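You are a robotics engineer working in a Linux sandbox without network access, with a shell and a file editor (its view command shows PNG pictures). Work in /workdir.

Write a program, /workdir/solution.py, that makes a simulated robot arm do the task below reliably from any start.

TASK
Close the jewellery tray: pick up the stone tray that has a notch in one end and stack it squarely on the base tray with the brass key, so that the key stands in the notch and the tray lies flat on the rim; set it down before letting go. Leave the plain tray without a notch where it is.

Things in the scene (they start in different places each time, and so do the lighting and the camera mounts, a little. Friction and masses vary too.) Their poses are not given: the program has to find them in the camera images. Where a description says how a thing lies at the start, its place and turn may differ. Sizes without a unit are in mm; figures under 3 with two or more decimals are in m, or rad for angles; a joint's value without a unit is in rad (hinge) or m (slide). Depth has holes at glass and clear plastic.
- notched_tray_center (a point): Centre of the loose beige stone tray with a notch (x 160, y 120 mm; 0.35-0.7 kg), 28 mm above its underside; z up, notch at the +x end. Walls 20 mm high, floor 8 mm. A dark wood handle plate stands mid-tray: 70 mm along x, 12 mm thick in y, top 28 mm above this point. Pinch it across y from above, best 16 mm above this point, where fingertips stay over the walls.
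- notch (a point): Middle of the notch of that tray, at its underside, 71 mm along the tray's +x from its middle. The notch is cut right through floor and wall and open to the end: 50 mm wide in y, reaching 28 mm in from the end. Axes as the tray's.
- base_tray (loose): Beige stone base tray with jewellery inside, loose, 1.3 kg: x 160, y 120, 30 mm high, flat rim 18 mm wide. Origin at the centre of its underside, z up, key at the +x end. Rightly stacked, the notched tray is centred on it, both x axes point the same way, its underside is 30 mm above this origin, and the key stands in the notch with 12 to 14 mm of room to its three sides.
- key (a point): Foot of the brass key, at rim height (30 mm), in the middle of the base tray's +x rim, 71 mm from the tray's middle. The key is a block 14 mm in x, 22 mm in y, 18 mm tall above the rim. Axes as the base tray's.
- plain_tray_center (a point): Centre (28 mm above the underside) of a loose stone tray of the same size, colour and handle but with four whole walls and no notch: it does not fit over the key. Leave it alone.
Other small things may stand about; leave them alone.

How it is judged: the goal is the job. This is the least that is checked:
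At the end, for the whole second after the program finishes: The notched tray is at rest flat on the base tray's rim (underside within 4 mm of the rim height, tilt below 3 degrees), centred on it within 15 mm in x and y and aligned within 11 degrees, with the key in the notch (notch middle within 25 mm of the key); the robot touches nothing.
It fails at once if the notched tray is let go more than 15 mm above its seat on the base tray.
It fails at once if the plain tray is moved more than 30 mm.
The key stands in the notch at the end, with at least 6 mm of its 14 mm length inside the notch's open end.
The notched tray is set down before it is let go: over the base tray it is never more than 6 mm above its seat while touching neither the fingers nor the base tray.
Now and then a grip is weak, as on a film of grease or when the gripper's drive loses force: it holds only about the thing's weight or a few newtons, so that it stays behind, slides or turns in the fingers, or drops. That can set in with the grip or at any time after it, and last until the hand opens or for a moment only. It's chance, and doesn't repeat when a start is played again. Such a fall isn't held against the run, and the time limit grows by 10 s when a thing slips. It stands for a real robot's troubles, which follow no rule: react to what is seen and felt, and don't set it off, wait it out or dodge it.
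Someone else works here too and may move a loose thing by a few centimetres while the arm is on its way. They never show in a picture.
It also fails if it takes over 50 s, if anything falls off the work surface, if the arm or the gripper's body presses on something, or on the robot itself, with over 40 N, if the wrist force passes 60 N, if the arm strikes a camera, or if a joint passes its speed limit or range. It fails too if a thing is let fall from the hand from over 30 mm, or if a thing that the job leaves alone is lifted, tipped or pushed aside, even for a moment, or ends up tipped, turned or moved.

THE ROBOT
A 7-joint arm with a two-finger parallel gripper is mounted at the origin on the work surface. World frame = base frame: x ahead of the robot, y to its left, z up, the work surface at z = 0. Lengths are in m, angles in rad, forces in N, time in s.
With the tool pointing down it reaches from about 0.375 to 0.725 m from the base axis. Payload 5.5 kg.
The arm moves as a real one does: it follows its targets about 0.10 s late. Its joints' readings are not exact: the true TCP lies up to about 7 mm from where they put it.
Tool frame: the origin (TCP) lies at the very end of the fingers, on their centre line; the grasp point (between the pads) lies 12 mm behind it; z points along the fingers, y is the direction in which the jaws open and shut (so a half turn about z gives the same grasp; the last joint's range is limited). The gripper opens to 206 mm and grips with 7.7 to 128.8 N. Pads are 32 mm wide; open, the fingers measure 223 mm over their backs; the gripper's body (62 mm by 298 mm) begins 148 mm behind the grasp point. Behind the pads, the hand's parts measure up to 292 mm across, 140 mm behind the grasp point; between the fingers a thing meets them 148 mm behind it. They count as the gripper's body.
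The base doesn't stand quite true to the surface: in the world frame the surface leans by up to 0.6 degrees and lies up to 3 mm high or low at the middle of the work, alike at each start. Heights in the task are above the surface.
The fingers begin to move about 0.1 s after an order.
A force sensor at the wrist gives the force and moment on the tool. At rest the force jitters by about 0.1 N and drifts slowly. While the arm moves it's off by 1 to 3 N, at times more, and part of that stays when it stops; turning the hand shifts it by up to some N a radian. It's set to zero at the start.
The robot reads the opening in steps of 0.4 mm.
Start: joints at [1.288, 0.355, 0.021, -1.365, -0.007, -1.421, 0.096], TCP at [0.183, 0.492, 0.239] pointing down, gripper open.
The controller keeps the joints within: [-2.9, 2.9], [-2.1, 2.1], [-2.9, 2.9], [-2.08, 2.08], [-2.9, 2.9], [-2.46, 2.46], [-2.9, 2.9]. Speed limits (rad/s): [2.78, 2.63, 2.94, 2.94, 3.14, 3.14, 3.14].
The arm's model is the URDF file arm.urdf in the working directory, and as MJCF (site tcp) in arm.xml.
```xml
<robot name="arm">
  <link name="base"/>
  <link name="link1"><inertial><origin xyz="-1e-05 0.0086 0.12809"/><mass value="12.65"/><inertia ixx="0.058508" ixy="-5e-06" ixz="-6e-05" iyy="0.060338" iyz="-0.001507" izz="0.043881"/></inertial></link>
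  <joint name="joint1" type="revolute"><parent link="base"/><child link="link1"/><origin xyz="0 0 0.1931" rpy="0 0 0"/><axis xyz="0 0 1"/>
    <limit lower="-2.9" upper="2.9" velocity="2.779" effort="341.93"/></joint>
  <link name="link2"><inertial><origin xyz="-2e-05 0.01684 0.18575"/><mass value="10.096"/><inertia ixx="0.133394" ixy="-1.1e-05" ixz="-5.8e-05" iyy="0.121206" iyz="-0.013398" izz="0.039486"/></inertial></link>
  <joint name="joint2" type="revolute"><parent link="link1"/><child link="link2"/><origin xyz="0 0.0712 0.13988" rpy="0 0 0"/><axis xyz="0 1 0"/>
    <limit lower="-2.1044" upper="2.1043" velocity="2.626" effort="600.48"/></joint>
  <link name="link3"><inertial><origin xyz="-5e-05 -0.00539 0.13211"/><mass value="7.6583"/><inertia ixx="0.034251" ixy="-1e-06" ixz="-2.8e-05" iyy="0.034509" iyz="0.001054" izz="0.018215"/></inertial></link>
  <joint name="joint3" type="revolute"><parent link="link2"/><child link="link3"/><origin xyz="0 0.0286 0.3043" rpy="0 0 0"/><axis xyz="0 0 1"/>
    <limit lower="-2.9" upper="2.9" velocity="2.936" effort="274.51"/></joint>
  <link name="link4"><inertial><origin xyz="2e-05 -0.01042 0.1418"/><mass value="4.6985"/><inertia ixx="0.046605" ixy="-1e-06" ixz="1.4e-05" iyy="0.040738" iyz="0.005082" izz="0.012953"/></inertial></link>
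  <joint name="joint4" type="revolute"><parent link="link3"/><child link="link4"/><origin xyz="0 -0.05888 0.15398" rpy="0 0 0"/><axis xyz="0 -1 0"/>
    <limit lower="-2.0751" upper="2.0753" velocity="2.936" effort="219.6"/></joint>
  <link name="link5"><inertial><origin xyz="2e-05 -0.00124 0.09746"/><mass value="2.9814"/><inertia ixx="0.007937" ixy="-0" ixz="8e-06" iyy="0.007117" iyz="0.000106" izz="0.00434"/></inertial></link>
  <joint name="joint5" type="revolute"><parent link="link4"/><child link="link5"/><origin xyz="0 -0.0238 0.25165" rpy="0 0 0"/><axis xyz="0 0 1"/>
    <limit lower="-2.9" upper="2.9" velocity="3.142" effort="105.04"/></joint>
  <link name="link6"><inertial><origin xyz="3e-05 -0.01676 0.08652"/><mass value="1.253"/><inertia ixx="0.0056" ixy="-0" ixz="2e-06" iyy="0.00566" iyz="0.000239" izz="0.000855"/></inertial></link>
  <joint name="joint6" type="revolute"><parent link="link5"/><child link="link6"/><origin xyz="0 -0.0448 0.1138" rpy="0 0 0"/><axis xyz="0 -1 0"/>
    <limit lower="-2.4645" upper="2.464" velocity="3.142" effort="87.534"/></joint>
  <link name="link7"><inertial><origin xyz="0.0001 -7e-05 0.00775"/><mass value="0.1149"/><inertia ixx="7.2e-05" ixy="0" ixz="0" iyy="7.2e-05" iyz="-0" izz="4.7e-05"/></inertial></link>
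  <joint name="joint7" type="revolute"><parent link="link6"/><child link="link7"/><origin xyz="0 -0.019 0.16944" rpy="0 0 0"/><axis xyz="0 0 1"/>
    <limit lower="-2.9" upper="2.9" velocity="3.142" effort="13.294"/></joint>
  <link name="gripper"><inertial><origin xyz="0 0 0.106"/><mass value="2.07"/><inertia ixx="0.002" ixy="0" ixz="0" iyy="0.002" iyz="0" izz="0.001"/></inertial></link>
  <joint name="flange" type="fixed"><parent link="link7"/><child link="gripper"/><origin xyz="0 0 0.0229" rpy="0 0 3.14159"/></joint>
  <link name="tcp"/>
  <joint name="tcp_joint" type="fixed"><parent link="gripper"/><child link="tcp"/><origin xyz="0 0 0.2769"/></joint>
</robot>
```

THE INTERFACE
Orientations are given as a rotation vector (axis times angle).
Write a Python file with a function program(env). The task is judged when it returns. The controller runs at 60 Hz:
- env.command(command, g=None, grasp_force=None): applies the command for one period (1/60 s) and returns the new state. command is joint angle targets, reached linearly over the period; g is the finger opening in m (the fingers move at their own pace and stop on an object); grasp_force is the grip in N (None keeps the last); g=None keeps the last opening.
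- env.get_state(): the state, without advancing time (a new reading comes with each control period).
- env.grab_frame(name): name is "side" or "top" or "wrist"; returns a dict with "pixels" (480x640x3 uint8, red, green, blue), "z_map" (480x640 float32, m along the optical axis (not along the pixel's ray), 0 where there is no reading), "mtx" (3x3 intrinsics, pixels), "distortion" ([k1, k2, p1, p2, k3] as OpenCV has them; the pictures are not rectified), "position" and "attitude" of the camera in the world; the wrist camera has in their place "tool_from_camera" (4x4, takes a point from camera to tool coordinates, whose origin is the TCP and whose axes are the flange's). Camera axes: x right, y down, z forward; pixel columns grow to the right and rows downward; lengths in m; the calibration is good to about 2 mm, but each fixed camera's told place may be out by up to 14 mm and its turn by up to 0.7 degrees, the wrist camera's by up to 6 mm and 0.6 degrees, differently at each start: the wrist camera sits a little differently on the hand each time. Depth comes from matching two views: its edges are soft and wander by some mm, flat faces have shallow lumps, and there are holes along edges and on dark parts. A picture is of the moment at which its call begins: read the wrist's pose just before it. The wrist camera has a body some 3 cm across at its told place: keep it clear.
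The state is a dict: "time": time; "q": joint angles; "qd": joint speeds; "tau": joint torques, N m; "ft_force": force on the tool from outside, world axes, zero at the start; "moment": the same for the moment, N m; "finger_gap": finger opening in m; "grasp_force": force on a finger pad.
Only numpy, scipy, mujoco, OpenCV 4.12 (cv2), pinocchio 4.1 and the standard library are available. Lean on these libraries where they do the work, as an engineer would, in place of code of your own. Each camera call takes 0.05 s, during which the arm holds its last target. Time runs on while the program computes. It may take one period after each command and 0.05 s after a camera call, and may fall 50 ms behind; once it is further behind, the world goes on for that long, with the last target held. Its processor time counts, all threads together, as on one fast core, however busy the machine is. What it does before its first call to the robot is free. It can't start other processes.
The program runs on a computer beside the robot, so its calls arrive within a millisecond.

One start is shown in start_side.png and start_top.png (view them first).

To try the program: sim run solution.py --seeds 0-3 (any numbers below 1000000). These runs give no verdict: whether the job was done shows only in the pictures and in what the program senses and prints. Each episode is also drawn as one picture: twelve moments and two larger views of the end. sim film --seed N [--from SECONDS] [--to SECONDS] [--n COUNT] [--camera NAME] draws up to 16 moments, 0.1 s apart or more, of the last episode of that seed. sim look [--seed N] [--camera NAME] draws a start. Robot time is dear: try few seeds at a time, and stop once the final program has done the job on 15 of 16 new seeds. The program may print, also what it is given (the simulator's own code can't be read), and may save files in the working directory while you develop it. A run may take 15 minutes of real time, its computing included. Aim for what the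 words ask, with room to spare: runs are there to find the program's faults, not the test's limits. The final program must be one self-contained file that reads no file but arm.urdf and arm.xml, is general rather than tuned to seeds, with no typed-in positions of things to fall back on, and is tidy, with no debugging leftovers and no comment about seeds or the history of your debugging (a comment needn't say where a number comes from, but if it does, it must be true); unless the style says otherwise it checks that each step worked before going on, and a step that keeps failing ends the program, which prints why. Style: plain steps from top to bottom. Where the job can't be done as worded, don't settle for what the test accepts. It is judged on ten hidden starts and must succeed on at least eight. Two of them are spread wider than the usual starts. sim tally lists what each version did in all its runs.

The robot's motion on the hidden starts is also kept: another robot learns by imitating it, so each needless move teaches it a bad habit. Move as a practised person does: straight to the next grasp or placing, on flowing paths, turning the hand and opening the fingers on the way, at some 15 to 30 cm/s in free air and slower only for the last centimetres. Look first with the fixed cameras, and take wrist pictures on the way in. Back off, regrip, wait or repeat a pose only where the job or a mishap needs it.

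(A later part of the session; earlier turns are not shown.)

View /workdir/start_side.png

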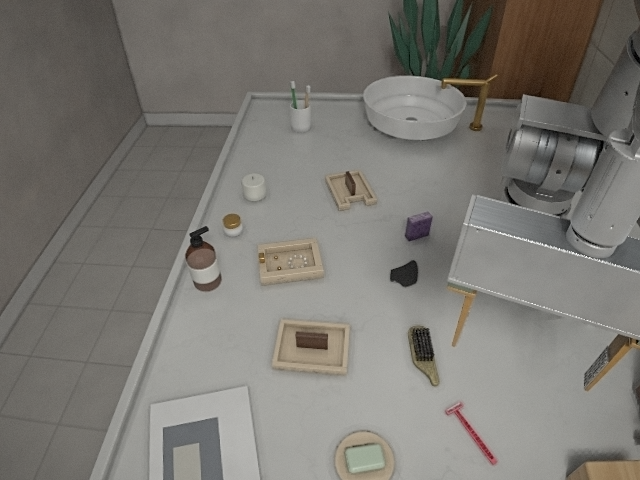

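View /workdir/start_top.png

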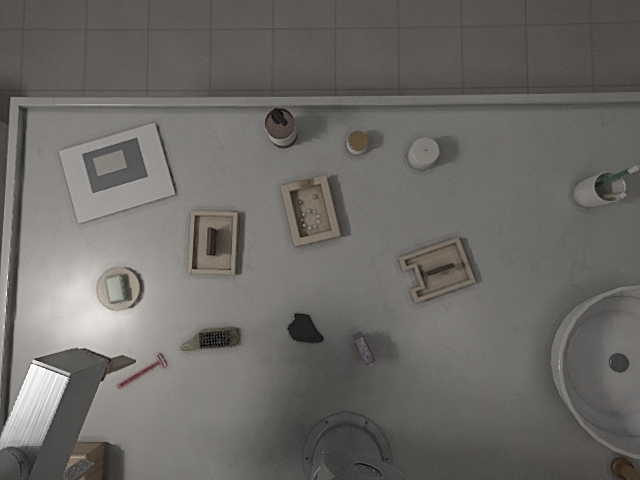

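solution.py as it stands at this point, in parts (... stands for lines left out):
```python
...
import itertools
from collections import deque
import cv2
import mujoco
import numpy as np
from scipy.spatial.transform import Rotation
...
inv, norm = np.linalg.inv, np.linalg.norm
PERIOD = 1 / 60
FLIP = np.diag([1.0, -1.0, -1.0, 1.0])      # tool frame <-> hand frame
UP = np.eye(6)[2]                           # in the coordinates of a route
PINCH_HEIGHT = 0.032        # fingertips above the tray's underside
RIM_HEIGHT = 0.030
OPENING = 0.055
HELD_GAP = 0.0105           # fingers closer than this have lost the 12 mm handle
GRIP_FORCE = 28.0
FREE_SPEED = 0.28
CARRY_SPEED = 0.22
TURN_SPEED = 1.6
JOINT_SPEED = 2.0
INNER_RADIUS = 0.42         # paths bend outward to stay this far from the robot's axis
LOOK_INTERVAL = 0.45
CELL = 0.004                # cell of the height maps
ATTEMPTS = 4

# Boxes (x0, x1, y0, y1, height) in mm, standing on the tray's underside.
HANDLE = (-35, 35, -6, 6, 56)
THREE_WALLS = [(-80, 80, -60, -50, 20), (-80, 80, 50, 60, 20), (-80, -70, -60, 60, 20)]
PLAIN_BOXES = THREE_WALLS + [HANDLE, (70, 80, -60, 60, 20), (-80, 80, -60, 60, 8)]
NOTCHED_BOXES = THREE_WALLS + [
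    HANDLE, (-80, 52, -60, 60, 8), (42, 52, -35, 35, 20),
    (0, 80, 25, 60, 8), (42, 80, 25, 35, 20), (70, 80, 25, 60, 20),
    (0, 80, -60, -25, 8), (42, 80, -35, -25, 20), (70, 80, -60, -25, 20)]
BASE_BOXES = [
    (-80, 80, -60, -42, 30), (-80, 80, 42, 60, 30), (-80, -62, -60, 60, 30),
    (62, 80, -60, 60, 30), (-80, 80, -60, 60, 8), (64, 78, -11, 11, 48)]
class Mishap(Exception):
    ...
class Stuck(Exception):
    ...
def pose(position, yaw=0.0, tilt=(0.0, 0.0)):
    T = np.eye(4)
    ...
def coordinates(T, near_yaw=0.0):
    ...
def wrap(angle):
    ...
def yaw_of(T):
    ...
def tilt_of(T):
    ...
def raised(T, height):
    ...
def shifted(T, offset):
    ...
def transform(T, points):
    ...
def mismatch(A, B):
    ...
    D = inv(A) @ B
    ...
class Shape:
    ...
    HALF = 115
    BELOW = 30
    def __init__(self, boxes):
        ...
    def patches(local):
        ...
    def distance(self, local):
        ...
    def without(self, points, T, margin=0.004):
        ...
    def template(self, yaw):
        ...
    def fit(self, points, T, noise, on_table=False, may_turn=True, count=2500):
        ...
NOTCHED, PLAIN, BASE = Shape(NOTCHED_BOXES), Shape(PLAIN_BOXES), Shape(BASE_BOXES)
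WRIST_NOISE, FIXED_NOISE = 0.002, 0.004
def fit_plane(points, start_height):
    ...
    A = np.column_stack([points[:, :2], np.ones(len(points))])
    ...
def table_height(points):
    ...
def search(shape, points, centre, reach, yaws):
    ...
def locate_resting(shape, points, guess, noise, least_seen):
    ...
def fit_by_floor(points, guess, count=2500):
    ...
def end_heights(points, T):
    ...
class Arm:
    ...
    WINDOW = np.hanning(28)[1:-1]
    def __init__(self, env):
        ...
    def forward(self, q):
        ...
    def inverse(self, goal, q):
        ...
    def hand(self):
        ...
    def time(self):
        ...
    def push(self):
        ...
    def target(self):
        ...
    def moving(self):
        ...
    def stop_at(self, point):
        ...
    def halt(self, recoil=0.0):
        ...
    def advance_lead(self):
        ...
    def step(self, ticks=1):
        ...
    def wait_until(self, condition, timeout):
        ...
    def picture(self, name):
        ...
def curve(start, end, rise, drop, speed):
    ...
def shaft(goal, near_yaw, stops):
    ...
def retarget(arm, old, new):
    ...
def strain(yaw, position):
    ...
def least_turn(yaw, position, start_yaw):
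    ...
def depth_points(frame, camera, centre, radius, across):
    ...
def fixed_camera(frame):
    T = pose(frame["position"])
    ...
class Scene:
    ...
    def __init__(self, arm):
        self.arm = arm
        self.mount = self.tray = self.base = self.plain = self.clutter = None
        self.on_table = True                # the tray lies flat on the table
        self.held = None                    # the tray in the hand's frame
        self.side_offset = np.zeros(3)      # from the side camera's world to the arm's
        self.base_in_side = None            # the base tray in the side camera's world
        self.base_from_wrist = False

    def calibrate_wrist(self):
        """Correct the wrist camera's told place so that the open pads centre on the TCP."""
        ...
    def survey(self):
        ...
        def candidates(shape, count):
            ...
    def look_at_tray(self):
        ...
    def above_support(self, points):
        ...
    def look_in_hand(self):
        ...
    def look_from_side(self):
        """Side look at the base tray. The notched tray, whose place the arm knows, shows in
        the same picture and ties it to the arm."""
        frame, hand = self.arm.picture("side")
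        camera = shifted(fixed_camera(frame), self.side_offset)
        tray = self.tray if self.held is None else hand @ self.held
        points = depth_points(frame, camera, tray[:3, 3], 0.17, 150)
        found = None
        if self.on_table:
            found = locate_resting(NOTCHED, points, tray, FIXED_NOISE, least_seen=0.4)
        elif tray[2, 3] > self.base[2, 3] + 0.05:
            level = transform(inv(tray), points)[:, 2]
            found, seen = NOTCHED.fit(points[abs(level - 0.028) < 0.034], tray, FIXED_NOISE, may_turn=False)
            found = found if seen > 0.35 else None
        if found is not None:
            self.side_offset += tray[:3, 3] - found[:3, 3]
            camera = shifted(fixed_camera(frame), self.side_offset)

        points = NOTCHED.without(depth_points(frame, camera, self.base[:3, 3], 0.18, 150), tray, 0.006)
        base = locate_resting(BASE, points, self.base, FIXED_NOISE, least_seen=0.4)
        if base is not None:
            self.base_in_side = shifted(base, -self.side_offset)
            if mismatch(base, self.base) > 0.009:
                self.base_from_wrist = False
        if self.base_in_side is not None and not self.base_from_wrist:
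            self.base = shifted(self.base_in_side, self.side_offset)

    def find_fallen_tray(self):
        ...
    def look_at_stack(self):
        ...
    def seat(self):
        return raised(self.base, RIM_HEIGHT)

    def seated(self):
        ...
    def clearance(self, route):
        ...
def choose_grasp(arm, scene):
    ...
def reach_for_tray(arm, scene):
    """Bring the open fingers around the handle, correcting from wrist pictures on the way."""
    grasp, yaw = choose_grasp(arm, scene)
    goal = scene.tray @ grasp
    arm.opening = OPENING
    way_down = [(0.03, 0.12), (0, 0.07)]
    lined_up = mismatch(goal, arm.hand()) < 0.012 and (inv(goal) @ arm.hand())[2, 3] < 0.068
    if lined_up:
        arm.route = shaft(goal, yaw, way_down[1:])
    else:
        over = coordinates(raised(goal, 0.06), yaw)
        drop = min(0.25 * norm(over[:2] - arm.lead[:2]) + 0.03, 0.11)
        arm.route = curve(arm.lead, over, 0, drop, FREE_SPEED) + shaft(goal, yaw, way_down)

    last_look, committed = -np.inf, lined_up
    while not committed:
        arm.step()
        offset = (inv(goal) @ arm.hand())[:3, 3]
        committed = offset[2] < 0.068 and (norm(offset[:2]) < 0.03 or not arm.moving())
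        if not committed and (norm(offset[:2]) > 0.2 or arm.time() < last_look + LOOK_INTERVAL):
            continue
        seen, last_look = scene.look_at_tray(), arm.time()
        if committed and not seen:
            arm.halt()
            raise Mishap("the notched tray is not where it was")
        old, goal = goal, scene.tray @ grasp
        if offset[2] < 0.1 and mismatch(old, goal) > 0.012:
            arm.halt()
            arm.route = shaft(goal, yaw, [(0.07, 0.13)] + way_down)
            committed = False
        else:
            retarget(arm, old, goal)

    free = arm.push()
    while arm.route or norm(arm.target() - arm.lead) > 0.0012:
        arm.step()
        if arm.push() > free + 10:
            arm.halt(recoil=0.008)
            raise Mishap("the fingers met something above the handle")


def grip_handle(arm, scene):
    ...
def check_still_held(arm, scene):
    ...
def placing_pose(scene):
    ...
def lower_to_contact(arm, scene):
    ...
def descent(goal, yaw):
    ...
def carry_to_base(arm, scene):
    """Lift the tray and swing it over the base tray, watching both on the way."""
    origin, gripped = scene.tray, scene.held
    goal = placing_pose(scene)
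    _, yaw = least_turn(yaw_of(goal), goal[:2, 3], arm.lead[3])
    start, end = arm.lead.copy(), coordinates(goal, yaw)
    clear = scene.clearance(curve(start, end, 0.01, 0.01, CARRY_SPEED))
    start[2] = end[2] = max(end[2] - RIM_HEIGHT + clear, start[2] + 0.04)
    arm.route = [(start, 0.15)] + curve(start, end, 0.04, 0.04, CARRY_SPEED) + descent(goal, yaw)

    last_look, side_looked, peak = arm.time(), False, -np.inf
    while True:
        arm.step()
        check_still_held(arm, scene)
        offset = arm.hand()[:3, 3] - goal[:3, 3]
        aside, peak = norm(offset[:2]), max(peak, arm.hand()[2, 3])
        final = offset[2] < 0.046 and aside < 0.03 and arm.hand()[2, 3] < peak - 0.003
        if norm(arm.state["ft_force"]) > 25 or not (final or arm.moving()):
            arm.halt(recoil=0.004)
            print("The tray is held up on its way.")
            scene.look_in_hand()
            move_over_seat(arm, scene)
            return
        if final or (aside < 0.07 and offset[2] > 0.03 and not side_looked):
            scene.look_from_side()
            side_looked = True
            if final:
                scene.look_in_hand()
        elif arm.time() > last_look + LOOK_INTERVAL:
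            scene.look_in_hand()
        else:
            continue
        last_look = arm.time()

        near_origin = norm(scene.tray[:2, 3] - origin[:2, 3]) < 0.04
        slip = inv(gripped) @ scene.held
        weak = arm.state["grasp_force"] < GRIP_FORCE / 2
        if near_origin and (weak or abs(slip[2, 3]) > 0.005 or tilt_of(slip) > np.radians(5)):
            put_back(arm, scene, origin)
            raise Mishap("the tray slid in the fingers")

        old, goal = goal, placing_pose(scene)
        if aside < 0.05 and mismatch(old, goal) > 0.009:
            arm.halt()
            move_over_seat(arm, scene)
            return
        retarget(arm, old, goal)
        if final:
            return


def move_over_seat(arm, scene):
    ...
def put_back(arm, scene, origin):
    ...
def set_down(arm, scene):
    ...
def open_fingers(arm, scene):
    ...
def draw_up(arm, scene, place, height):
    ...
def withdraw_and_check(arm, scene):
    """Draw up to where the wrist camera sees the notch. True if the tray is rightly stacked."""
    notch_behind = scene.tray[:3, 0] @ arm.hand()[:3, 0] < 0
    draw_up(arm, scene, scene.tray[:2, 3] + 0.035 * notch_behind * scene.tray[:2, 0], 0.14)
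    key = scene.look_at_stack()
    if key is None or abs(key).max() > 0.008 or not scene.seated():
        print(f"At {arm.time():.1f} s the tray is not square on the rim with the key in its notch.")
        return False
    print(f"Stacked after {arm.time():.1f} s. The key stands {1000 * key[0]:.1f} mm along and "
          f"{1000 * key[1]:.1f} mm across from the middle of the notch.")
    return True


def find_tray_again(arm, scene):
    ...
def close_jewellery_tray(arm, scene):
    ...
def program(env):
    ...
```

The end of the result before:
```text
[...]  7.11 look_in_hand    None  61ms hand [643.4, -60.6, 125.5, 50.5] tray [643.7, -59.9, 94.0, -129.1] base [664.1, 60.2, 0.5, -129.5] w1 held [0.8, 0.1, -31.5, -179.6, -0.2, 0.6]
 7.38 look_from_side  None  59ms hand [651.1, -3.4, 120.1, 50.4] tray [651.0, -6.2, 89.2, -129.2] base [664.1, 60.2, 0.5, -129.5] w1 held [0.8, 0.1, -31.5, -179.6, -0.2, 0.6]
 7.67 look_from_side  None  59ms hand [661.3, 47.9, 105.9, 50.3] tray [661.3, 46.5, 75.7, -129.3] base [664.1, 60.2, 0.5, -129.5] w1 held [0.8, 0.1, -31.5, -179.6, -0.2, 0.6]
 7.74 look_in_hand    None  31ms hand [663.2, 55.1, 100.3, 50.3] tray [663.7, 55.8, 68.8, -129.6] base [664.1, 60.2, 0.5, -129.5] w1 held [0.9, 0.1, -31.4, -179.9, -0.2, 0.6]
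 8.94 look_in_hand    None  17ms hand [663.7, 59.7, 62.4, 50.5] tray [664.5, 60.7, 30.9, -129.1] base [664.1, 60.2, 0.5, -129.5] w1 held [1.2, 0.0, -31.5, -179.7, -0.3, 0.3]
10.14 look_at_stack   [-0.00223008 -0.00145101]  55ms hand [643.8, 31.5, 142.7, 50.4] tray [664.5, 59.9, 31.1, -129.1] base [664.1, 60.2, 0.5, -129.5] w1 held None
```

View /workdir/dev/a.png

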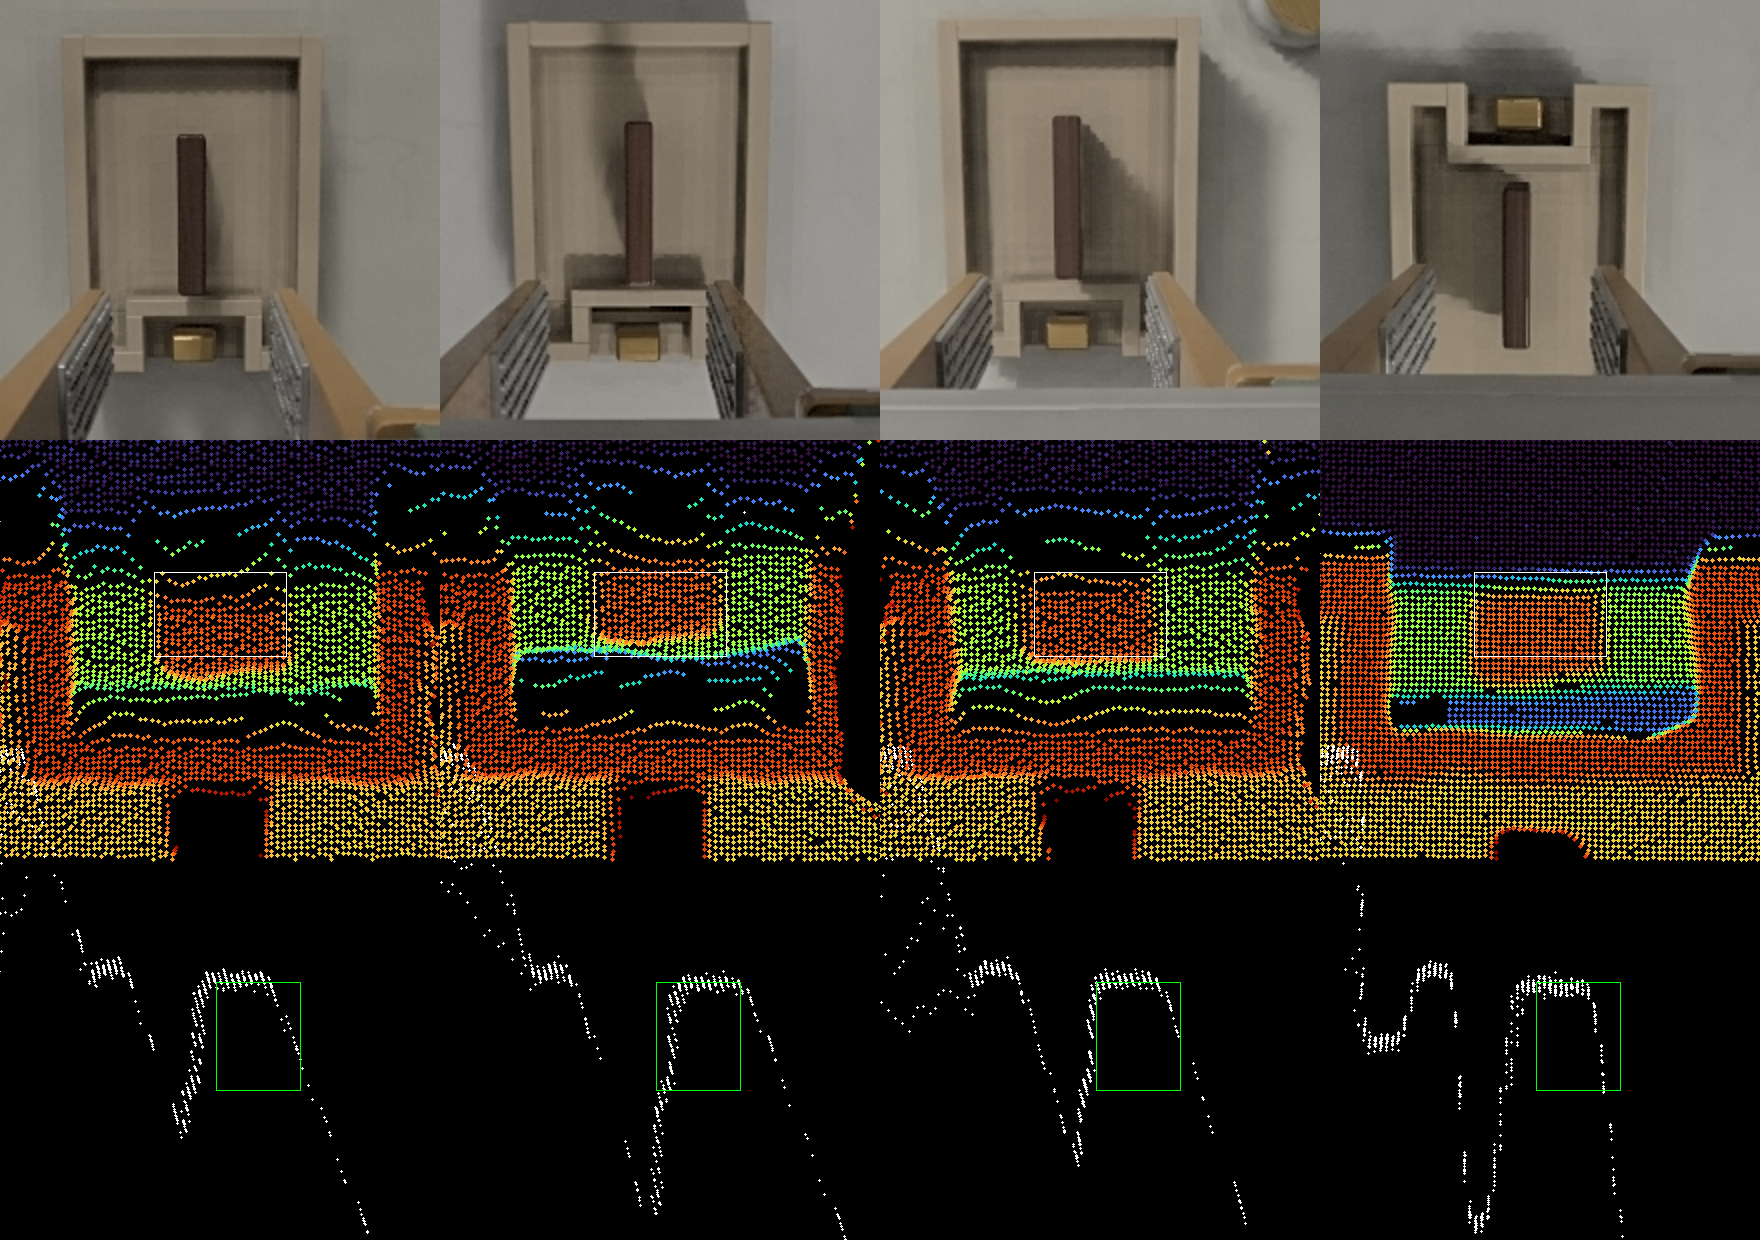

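```bash
cd /workdir; python3 - <<'E'
s=open('solution.py').read()
def rep(a,b):
    global s
    assert s.count(a)==1,a
    s=s.replace(a,b)
rep('TURN_SPEED = 1.6','TURN_SPEED = 1.4');rep('JOINT_SPEED = 2.0','JOINT_SPEED = 1.9')
rep('''        self.base_from_wrist = False

    def calibrate''','''        self.base_from_wrist = False
        self.trim = np.zeros(2)             # correction of the seat, from a look at the key

    def calibrate''')
rep('return raised(self.base, RIM_HEIGHT)','return self.base @ pose([*self.trim, RIM_HEIGHT])')
rep('''        print(f"At {arm.time():.1f} s the tray is not square on the rim with the key in its notch.")
''','''        print(f"At {arm.time():.1f} s the tray is not square on the rim with the key in its notch.")
        if key is not None:
            scene.trim = np.clip((inv(scene.base) @ scene.tray)[:2, 3] + key, -0.012, 0.012)
''')
rep('''    arm.halt()
    end = coordinates(origin''','''    arm.stop_at(arm.target())
    for _ in range(10):
        arm.step()
        check_still_held(arm, scene)
    scene.look_in_hand()
    check_still_held(arm, scene)
    end = coordinates(origin''')
rep('''        last_look = arm.time()

        near_origin''','''        last_look = arm.time()
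        check_still_held(arm, scene)

        near_origin''')
open('solution.py','w').write(s)
E
sed -n '355,800p' solution.py
```

```bash
cd /workdir; export OMP_NUM_THREADS=1 OPENBLAS_NUM_THREADS=1; python3 dev/fake.py none,n,b,drop,slide 48 96 > dev/f.txt; grep -c ^ok dev/f.txt; grep -E -A3 "^BAD" dev/f.txt | grep -v ^ok| cut -c1-250; grep -E "^ok.*(At.*At|not s|held)" dev/f.txt;grep -E "^ok +[0-9]+ (none|n|b) .*At" dev/f.txt
```

```text
        if self.moving():
            self.step(3)
            self.owed_ticks = 1
        self.state = self.env.get_state()
        hand = self.hand()
        return self.env.grab_frame(name), hand


def curve(start, end, rise, drop, speed):
    """Route on a cubic that comes down onto end from drop above it. It leaves upward by rise,
    or straight for the goal if rise is 0, and bends outward around the robot's base."""
    t = np.linspace(0, 1, 25)[1:, None]
    leave = start + (rise * UP if rise else (end + drop * UP - start) / 2)
    points = ((1 - t) ** 3 * start + 3 * t * (1 - t) ** 2 * leave
              + 3 * t ** 2 * (1 - t) * (end + drop * UP) + t ** 3 * end)
    span = norm(end[:2] - start[:2])
    if span > 0.05:
        inner = min(INNER_RADIUS, norm(start[:2]), norm(end[:2]))
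        along = norm(points[:, :2] - start[:2], axis=1) / span
        hump = along * (1 - along)
        bend = np.max((inner / norm(points[:, :2], axis=1) - 1) / np.maximum(hump, 0.1))
        points[:, :2] *= 1 + max(bend, 0) * hump[:, None]
    speeds = np.minimum(speed, 0.13 + 1.5 * norm(points[:, :3] - end[:3], axis=1))
    return list(zip(points, speeds))


def shaft(goal, near_yaw, stops):
    """Route along the goal's z axis through (height, speed) stops."""
    return [(coordinates(raised(goal, height), near_yaw), speed) for height, speed in stops]


def retarget(arm, old, new):
    """Shift what is left of the route from the old goal to the new one."""
    before = coordinates(old)
    change = coordinates(new, before[3]) - before
    arm.route = [(point + change, speed) for point, speed in arm.route or [(arm.lead, 0.05)]]


def strain(yaw, position):
    """Cost of a hand yaw that takes the last joint near the end of its range."""
    last_joint = np.arctan2(position[1], position[0]) + 0.1 - yaw
    excess = max(abs(last_joint) - 2.7, 0)
    return 6 * excess + 100 * (excess > 0.5)


def least_turn(yaw, position, start_yaw):
    """(cost, yaw) of the best way to turn the hand from start_yaw to a direction."""
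    ways = start_yaw + wrap(yaw - start_yaw) + 2 * np.pi * np.array([-1, 0, 1])
    return min((abs(way - start_yaw) + strain(way, position), way) for way in ways)


# ---------------------------------------------------------------- cameras

def depth_points(frame, camera, centre, radius, across):
    """Points within radius of centre in plan, from up to about across x across pixels."""
    K, depth = frame["mtx"], frame["z_map"]
    x, y, z = transform(inv(camera), np.asarray(centre))
    z = max(z, 0.1)
    column, row, size = K[0, 2] + K[0, 0] * x / z, K[1, 2] + K[1, 1] * y / z, 1.1 * K[0, 0] * radius / z
    left, right, top, bottom = np.maximum([column - size, column + size, row - size, row + size], 0).astype(int)
    stride = max(1, round(2 * size / across))
    patch = depth[top:bottom:stride, left:right:stride]
    rows, columns = np.nonzero(patch)
    if len(rows) == 0:
        return np.empty((0, 3))
    pixels = np.column_stack([columns, rows]) * float(stride) + (left, top)
    rays = cv2.undistortPoints(pixels[:, None], K, frame["distortion"])[:, 0]
    points = transform(camera, np.column_stack([rays, np.ones(len(rays))]) * patch[rows, columns, None])
    return points[norm(points[:, :2] - centre[:2], axis=1) < radius]


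def fixed_camera(frame):
    T = pose(frame["position"])
    T[:3, :3] = Rotation.from_rotvec(frame["attitude"]).as_matrix()
    return T


class Scene:
    """What is known of the trays, and the looks that keep it up to date."""

    def __init__(self, arm):
        self.arm = arm
        self.mount = self.tray = self.base = self.plain = self.clutter = None
        self.on_table = True                # the tray lies flat on the table
        self.held = None                    # the tray in the hand's frame
        self.side_offset = np.zeros(3)      # from the side camera's world to the arm's
        self.base_in_side = None            # the base tray in the side camera's world
        self.base_from_wrist = False
        self.trim = np.zeros(2)             # correction of the seat, from a look at the key

    def calibrate_wrist(self):
        """Correct the wrist camera's told place so that the open pads centre on the TCP."""
        frame, _ = self.arm.picture("wrist")
        self.mount = FLIP @ frame["tool_from_camera"]
        points = depth_points(frame, self.mount, np.zeros(3), 0.15, 250)
        points = points[(abs(points[:, 2] - 0.028) < 0.013) & (abs(points[:, 0]) < 0.03)]
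        gap = self.arm.state["finger_gap"]
        pads = [points[abs(points[:, 1] - side * gap / 2) < 0.015] for side in (-1, 1)]
        if min(map(len, pads)) < 30:
            raise Stuck("the wrist camera does not see the fingers")
        x = np.mean([np.percentile(pad[:, 0], [5, 95]) for pad in pads])
        y = np.mean([np.median(pad[:, 1]) for pad in pads])
        self.mount = shifted(self.mount, [-x, -y, 0])

    def survey(self):
        """Find the three trays and the tall things in the top picture."""
        frame, _ = self.arm.picture("top")
        middle, reach = np.array([0.5, 0, 0]), (0.28, 0.58)
        points = depth_points(frame, fixed_camera(frame), middle, 0.7, 640)
        points = points[(abs(points[:, :2] - middle[:2]) < np.add(reach, 0.1)).all(axis=1)]
        a, b, c = fit_plane(points[::30], np.median(points[:, 2]))
        points[:, 2] -= a * points[:, 0] + b * points[:, 1] + c
        low = points[points[:, 2] < 0.1]
        yaws = np.radians(np.arange(0, 180, 12))

        def candidates(shape, count):
            places = search(shape, low, middle[:2], reach, yaws)
            for _ in range(count):
                _, x, y, yaw = places[np.argmin(places[:, 0])]
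                places = places[norm(places[:, 1:3] - (x, y), axis=1) > 0.1]
                near = low[norm(low[:, :2] - (x, y), axis=1) < 0.13]
                T, seen = shape.fit(near, pose([x, y, 0], yaw), FIXED_NOISE, on_table=True)
                if seen > 0.5:
                    yield T, end_heights(near, T)

        bases = [(T, ends) for T, ends in candidates(BASE, 1) if np.ptp(ends) > 0.006]
        if not bases:
            raise Stuck("no base tray with a key is in view")
        self.base = bases[0][0] @ pose([0, 0, 0], np.pi * np.argmax(bases[0][1]))
        lids = sorted(candidates(PLAIN, 2), key=lambda found: -np.ptp(found[1]))
        if not lids or not np.ptp(lids[0][1]) > 0.007:
            raise Stuck("no tray with a notch is in view")
        self.tray = lids[0][0] @ pose([0, 0, 0], np.pi * np.argmin(lids[0][1]))
        self.plain = lids[1][0] if len(lids) > 1 else None

        tall = points[(points[:, 2] > 0.035) & (points[:, 2] < 0.25)]
        robot = (norm(tall[:, :2], axis=1) < 0.22) | (norm(tall[:, :2] - self.arm.lead[:2], axis=1) < 0.18)
        self.clutter = BASE.without(NOTCHED.without(tall[~robot], self.tray, 0.015), self.base, 0.015)[::3]

    def look_at_tray(self):
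        """Wrist look at the tray where it lies. True if it was seen well."""
        frame, hand = self.arm.picture("wrist")
        points = depth_points(frame, hand @ self.mount, self.tray[:3, 3], 0.18, 170)
        if self.on_table:
            found = locate_resting(NOTCHED, points, self.tray, WRIST_NOISE, least_seen=0.4)
        else:
            found, seen = fit_by_floor(self.above_support(points), self.tray)
            found = found if seen > 0.35 else None
        if found is not None:
            self.tray = found
        return found is not None

    def above_support(self, points):
        """The points that are neither table, base tray nor hand."""
        low = points[points[:, 2] < self.base[2, 3] + 0.015]
        if len(low) > 50:
            points = points[points[:, 2] > table_height(low) + 0.004]
        points = points[transform(inv(self.arm.hand()), points)[:, 2] < 0.03]
        return BASE.without(points, self.base, 0.003)

    def look_in_hand(self):
        """Wrist look at how the tray hangs, and at the base tray if that shows beside it."""
        frame, hand = self.arm.picture("wrist")
        camera, guess = hand @ self.mount, hand @ self.held
        points = self.above_support(depth_points(frame, camera, guess[:3, 3], 0.12, 150))
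        found, seen = fit_by_floor(points, guess, count=1500)
        if seen > 0.3:
            self.tray, self.held = found, inv(hand) @ found
        if norm(self.base[:2, 3] - hand[:2, 3]) > 0.04:
            points = depth_points(frame, camera, self.base[:3, 3], 0.18, 150)
            points = NOTCHED.without(points, hand @ self.held, 0.01)
            base = locate_resting(BASE, points, self.base, WRIST_NOISE, least_seen=0.5)
            if base is not None:
                self.base, self.base_from_wrist = base, True

    def look_from_side(self):
        """Side look at the base tray. The notched tray, whose place the arm knows, shows in
        the same picture and ties it to the arm."""
        frame, hand = self.arm.picture("side")
        camera = shifted(fixed_camera(frame), self.side_offset)
        tray = self.tray if self.held is None else hand @ self.held
        points = depth_points(frame, camera, tray[:3, 3], 0.17, 150)
        found = None
        if self.on_table:
            found = locate_resting(NOTCHED, points, tray, FIXED_NOISE, least_seen=0.4)
        elif tray[2, 3] > self.base[2, 3] + 0.05:
            level = transform(inv(tray), points)[:, 2]
            found, seen = NOTCHED.fit(points[abs(level - 0.028) < 0.034], tray, FIXED_NOISE, may_turn=False)
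            found = found if seen > 0.35 else None
        if found is not None:
            self.side_offset += tray[:3, 3] - found[:3, 3]
            camera = shifted(fixed_camera(frame), self.side_offset)

        points = NOTCHED.without(depth_points(frame, camera, self.base[:3, 3], 0.18, 150), tray, 0.006)
        base = locate_resting(BASE, points, self.base, FIXED_NOISE, least_seen=0.4)
        if base is not None:
            self.base_in_side = shifted(base, -self.side_offset)
            if mismatch(base, self.base) > 0.009:
                self.base_from_wrist = False
        if self.base_in_side is not None and not self.base_from_wrist:
            self.base = shifted(self.base_in_side, self.side_offset)

    def find_fallen_tray(self):
        """Wrist look for the tray near where it last was; it may lean on something."""
        frame, hand = self.arm.picture("wrist")
        points = depth_points(frame, hand @ self.mount, self.tray[:3, 3], 0.2, 220)
        points = self.above_support(points[transform(inv(hand), points)[:, 2] < -0.01])
        best, most = None, 0
        steps = (-0.05, -0.025, 0, 0.025, 0.05)
        for dx, dy, turn in itertools.product(steps[::2], steps, (-0.3, 0, 0.3)):
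            guess = pose(self.tray[:3, 3], yaw_of(self.tray)) @ pose([0.6 * dx, dy, 0], turn)
            found, seen = fit_by_floor(points[::3], guess, count=400)
            support = np.sum(abs(NOTCHED.distance(transform(inv(found), points))[0]) < 0.0015)
            if seen > 0.2 and support > most:
                best, most = found, support
        if best is None:
            return False
        for _ in range(2):
            best, seen = NOTCHED.fit(points, best, WRIST_NOISE)
        if seen < 0.5 or (self.plain is not None and norm(best[:2, 3] - self.plain[:2, 3]) < 0.05):
            return False
        self.tray = best
        return True

    def look_at_stack(self):
        """Wrist look at the stacked tray. Returns the key's (x, y) from the notch's middle,
        or None if no key stands in it."""
        frame, hand = self.arm.picture("wrist")
        points = depth_points(frame, hand @ self.mount, self.tray[:3, 3], 0.14, 250)
        found, seen = fit_by_floor(self.above_support(points), self.tray)
        if seen < 0.35:
            return None
        self.tray = found
        local = transform(inv(found), points) - (0.071, 0, 0.018)
        key = local[(abs(local) < (0.015, 0.021, 0.003)).all(axis=1)]
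        return np.percentile(key[:, :2], [10, 90], axis=0).mean(axis=0) if len(key) > 40 else None

    def seat(self):
        return self.base @ pose([*self.trim, RIM_HEIGHT])

    def seated(self):
        """Whether the tray, as last seen, lies flat and square on the rim."""
        D = inv(self.seat()) @ self.tray
        return mismatch(self.seat(), self.tray) < 0.008 and abs(D[2, 3]) < 0.006 and tilt_of(D) < np.radians(3)

    def clearance(self, route):
        """Height above the table that the tray's underside needs along a route of the hand."""
        needed = 0.062
        margin = 0.02 + 0.2 * self.clutter[:, 2:]
        for point, _ in route:
            local = transform(inv(pose(point[:3], point[3])), self.clutter)
            swept = (abs(local[:, :2]) < margin + (0.08, 0.06)).all(axis=1)
            if swept.sum() >= 3:
                needed = max(needed, np.sort(self.clutter[swept, 2])[-3] + 0.015)
        return needed


# ---------------------------------------------------------------- steps

def choose_grasp(arm, scene):
    """Of the two ways to pinch the handle, the one with least turning, there and onward,
    favouring the one whose wrist camera faces the base tray during the carry.
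    Returns the hand's pose in the tray's frame and the hand's yaw."""
    way = scene.base[:2, 3] - scene.tray[:2, 3]
    options = []
    for half_turn, lap in itertools.product((0, np.pi), (-2 * np.pi, 0, 2 * np.pi)):
        yaw = arm.lead[3] + wrap(yaw_of(scene.tray) + half_turn - arm.lead[3]) + lap
        onward, last_yaw = least_turn(yaw_of(scene.base) + half_turn, scene.base[:2, 3], yaw)
        facing = pose([0, 0, 0], (yaw + last_yaw) / 2)[:2, 0] @ way / max(norm(way), 0.15)
        cost = 0.7 * abs(yaw - arm.lead[3]) + strain(yaw, scene.tray[:2, 3]) + onward - 0.7 * facing
        options.append((cost, half_turn, yaw))
    _, half_turn, yaw = min(options)
    return pose([0, 0, PINCH_HEIGHT], half_turn), yaw


def reach_for_tray(arm, scene):
    """Bring the open fingers around the handle, correcting from wrist pictures on the way."""
    grasp, yaw = choose_grasp(arm, scene)
    goal = scene.tray @ grasp
    arm.opening = OPENING
    way_down = [(0.03, 0.12), (0, 0.07)]
    lined_up = mismatch(goal, arm.hand()) < 0.012 and (inv(goal) @ arm.hand())[2, 3] < 0.068
    if lined_up:
        arm.route = shaft(goal, yaw, way_down[1:])
    else:
        over = coordinates(raised(goal, 0.06), yaw)
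        drop = min(0.25 * norm(over[:2] - arm.lead[:2]) + 0.03, 0.11)
        arm.route = curve(arm.lead, over, 0, drop, FREE_SPEED) + shaft(goal, yaw, way_down)

    last_look, committed = -np.inf, lined_up
    while not committed:
        arm.step()
        offset = (inv(goal) @ arm.hand())[:3, 3]
        committed = offset[2] < 0.068 and (norm(offset[:2]) < 0.03 or not arm.moving())
        if not committed and (norm(offset[:2]) > 0.2 or arm.time() < last_look + LOOK_INTERVAL):
            continue
        seen, last_look = scene.look_at_tray(), arm.time()
        if committed and not seen:
            arm.halt()
            raise Mishap("the notched tray is not where it was")
        old, goal = goal, scene.tray @ grasp
        if offset[2] < 0.1 and mismatch(old, goal) > 0.012:
            arm.halt()
            arm.route = shaft(goal, yaw, [(0.07, 0.13)] + way_down)
            committed = False
        else:
            retarget(arm, old, goal)

    free = arm.push()
    while arm.route or norm(arm.target() - arm.lead) > 0.0012:
        arm.step()
        if arm.push() > free + 10:
            arm.halt(recoil=0.008)
            raise Mishap("the fingers met something above the handle")


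def grip_handle(arm, scene):
    """Close the fingers, and look where the base tray is while they close."""
    arm.opening = 0.0
    arm.step()
    scene.look_from_side()
    firm = arm.wait_until(lambda: arm.state["grasp_force"] > 0.8 * GRIP_FORCE, 0.8)
    if not HELD_GAP < arm.state["finger_gap"] < 0.017:
        raise Mishap("the fingers did not close on the handle")
    if not firm:
        raise Mishap("the grip is weak")
    x, _, z, yaw, _, _ = coordinates(inv(arm.hand()) @ scene.tray)
    scene.held, scene.on_table = pose([x, 0, z], np.pi * round(yaw / np.pi)), False


def check_still_held(arm, scene):
    if arm.state["finger_gap"] < HELD_GAP:
        arm.halt(recoil=0.01)
        raise Mishap("the tray slipped out of the fingers")
    scene.tray = arm.hand() @ scene.held


def placing_pose(scene):
    """Hand pose that seats the tray. A small tilt in the hand is measuring error."""
    held = scene.held
    if tilt_of(held) < np.radians(2):
        held = pose(held[:3, 3], yaw_of(held))
    return scene.seat() @ inv(held)


def lower_to_contact(arm, scene):
    """Follow the route down until the tray is felt to touch."""
    recent = deque([arm.push()] * 30, 30)
    while arm.moving():
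        arm.step()
        check_still_held(arm, scene)
        recent.append(arm.push())
        rise = recent[-1] - np.median(recent)
        if rise > 4.5:
            arm.halt(recoil=0.001 * (rise > 12))


def descent(goal, yaw):
    """Route from over the key to a little below the seat."""
    end = coordinates(goal, yaw)
    stops = [(0.032, 0.13), (0.012, 0.05), (0.006, 0.025), (-0.007, 0.011)]
    return [(end + height * UP, speed) for height, speed in stops]


def carry_to_base(arm, scene):
    """Lift the tray and swing it over the base tray, watching both on the way."""
    origin, gripped = scene.tray, scene.held
    goal = placing_pose(scene)
    _, yaw = least_turn(yaw_of(goal), goal[:2, 3], arm.lead[3])
    start, end = arm.lead.copy(), coordinates(goal, yaw)
    clear = scene.clearance(curve(start, end, 0.01, 0.01, CARRY_SPEED))
    start[2] = end[2] = max(end[2] - RIM_HEIGHT + clear, start[2] + 0.04)
    arm.route = [(start, 0.15)] + curve(start, end, 0.04, 0.04, CARRY_SPEED) + descent(goal, yaw)

    last_look, side_looked, peak = arm.time(), False, -np.inf
    while True:
        arm.step()
        check_still_held(arm, scene)
        offset = arm.hand()[:3, 3] - goal[:3, 3]
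        aside, peak = norm(offset[:2]), max(peak, arm.hand()[2, 3])
        final = offset[2] < 0.046 and aside < 0.03 and arm.hand()[2, 3] < peak - 0.003
        if norm(arm.state["ft_force"]) > 25 or not (final or arm.moving()):
            arm.halt(recoil=0.004)
            print("The tray is held up on its way.")
            scene.look_in_hand()
            move_over_seat(arm, scene)
            return
        if final or (aside < 0.07 and offset[2] > 0.03 and not side_looked):
            scene.look_from_side()
            side_looked = True
            if final:
                scene.look_in_hand()
        elif arm.time() > last_look + LOOK_INTERVAL:
            scene.look_in_hand()
        else:
            continue
        last_look = arm.time()
        check_still_held(arm, scene)

        near_origin = norm(scene.tray[:2, 3] - origin[:2, 3]) < 0.04
        slip = inv(gripped) @ scene.held
        weak = arm.state["grasp_force"] < GRIP_FORCE / 2
        if near_origin and (weak or abs(slip[2, 3]) > 0.005 or tilt_of(slip) > np.radians(5)):
            put_back(arm, scene, origin)
            raise Mishap("the tray slid in the fingers")

        old, goal = goal, placing_pose(scene)
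        if aside < 0.05 and mismatch(old, goal) > 0.009:
            arm.halt()
            move_over_seat(arm, scene)
            return
        retarget(arm, old, goal)
        if final:
            return


def move_over_seat(arm, scene):
    """After a mishap: bring the held tray clear of the key and over its seat, and start down."""
    for _ in range(3):
        goal = placing_pose(scene)
        over = coordinates(shifted(goal, [0, 0, 0.036]), arm.lead[3])
        clear = np.r_[arm.lead[:2], max(arm.lead[2], over[2]), arm.lead[3:]]
        arm.route = [(clear, 0.12), (over, 0.12)]
        while arm.moving():
            arm.step()
            check_still_held(arm, scene)
        scene.look_in_hand()
        scene.look_from_side()
        if mismatch(goal, placing_pose(scene)) < 0.009:
            break
    arm.route = descent(placing_pose(scene), arm.lead[3])


def put_back(arm, scene, origin):
    """Stand the tray where it was picked up, for a fresh grip."""
    arm.stop_at(arm.target())
    for _ in range(10):
        arm.step()
        check_still_held(arm, scene)
    scene.look_in_hand()
    check_still_held(arm, scene)
    end = coordinates(origin @ inv(scene.held), arm.lead[3])
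    stops = [(0.025, 0.12), (0.008, 0.04), (-0.005, 0.015)]
    arm.route = [(np.r_[end[:2], max(arm.lead[2], end[2]), end[3:]], 0.12)]
    arm.route += [(end + height * UP, speed) for height, speed in stops if end[2] + height < arm.lead[2]]
    lower_to_contact(arm, scene)
```

```text
239
BAD 61 b off [-9.1  2.  30. ] yaw 0.6 F 18 qd 2.1 plain 0 moved@6.8 d=0.08 | Stacked after 10.5 s. The key stands 6.2 mm along and -2.8 mm across from the middle of the notch.

ok  55 b off [-2.9 -0.1 30. ] yaw 0.0 F 15 qd 2.2 plain 0 moved@4.6 d=0.21 | The tray does not sit on the rim. Stacked after 10.0 s. key 1.8 mm along and 0.7 mm across 
ok  86 b off [-0.8  2.1 30. ] yaw 1.8 F 15 qd 2.2 plain 0 moved@4.8 d=0.07 | At 7.4 s the tray is not square on the rim with the key in its notch. Stacked after 13.2 s. key -0.9 mm along and -3.6 mm across 
ok  87 b off [ 1.3  2.7 30. ] yaw -1.8 F 18 qd 0.8 plain 0 moved@5.1 d=0.10 | At 7.8 s the tray is not square on the rim with the key in its notch. The tray does not sit on the rim. At 15.8 s the tray is not square on the rim with the key in its notch. Stacked after 21.5 s. key -0.1 mm along and -0.3 mm across 
ok  93 drop off [-5.8 -0.2 30. ] yaw 0.4 F 21 qd 2.1 plain 0 weak@5.2(+2.3) | At 5.5 s the tray slipped out of the fingers. The tray does not sit on the rim. At 13.0 s the tray is not square on the rim with the key in its notch. Stacked after 18.7 s. key 5.6 mm along and -1.0 mm across 
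ok  49 slide off [-0.6  0.1 30. ] yaw -0.0 F 10 qd 1.1 plain 0 weak@7.7(+2.6) | The tray does not sit on the rim. Stacked after 11.6 s. key -1.0 mm along and -0.8 mm across 
ok  65 slide off [ 0.9 -0.3 30. ] yaw 0.1 F 11 qd 0.7 plain 0 weak@7.9(+2.5) | The tray does not sit on the rim. Stacked after 12.0 s. key -1.9 mm along and 0.1 mm across 
ok  90 slide off [-0.9  0.7 30. ] yaw 0.4 F 17 qd 1.0 plain 0 weak@5.5(+2.6) | The tray does not sit on the rim. Stacked after 9.3 s. key -0.6 mm along and -1.2 mm across 
ok  61 n off [-3.9  0.2 30. ] yaw -0.0 F 33 qd 2.0 plain 0 moved@3.6 d=0.08 | At 3.9 s the notched tray is not where it was. Stacked after 11.3 s. key 3.3 mm along and -0.3 mm across 
ok  86 b off [-0.8  2.1 30. ] yaw 1.8 F 15 qd 2.2 plain 0 moved@4.8 d=0.07 | At 7.4 s the tray is not square on the rim with the key in its notch. Stacked after 13.2 s. key -0.9 mm along and -3.6 mm across 
ok  87 b off [ 1.3  2.7 30. ] yaw -1.8 F 18 qd 0.8 plain 0 moved@5.1 d=0.10 | At 7.8 s the tray is not square on the rim with the key in its notch. The tray does not sit on the rim. At 15.8 s the tray is not square on the rim with the key in its notch. Stacked after 21.5 s. key -0.1 mm along and -0.3 mm across
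```

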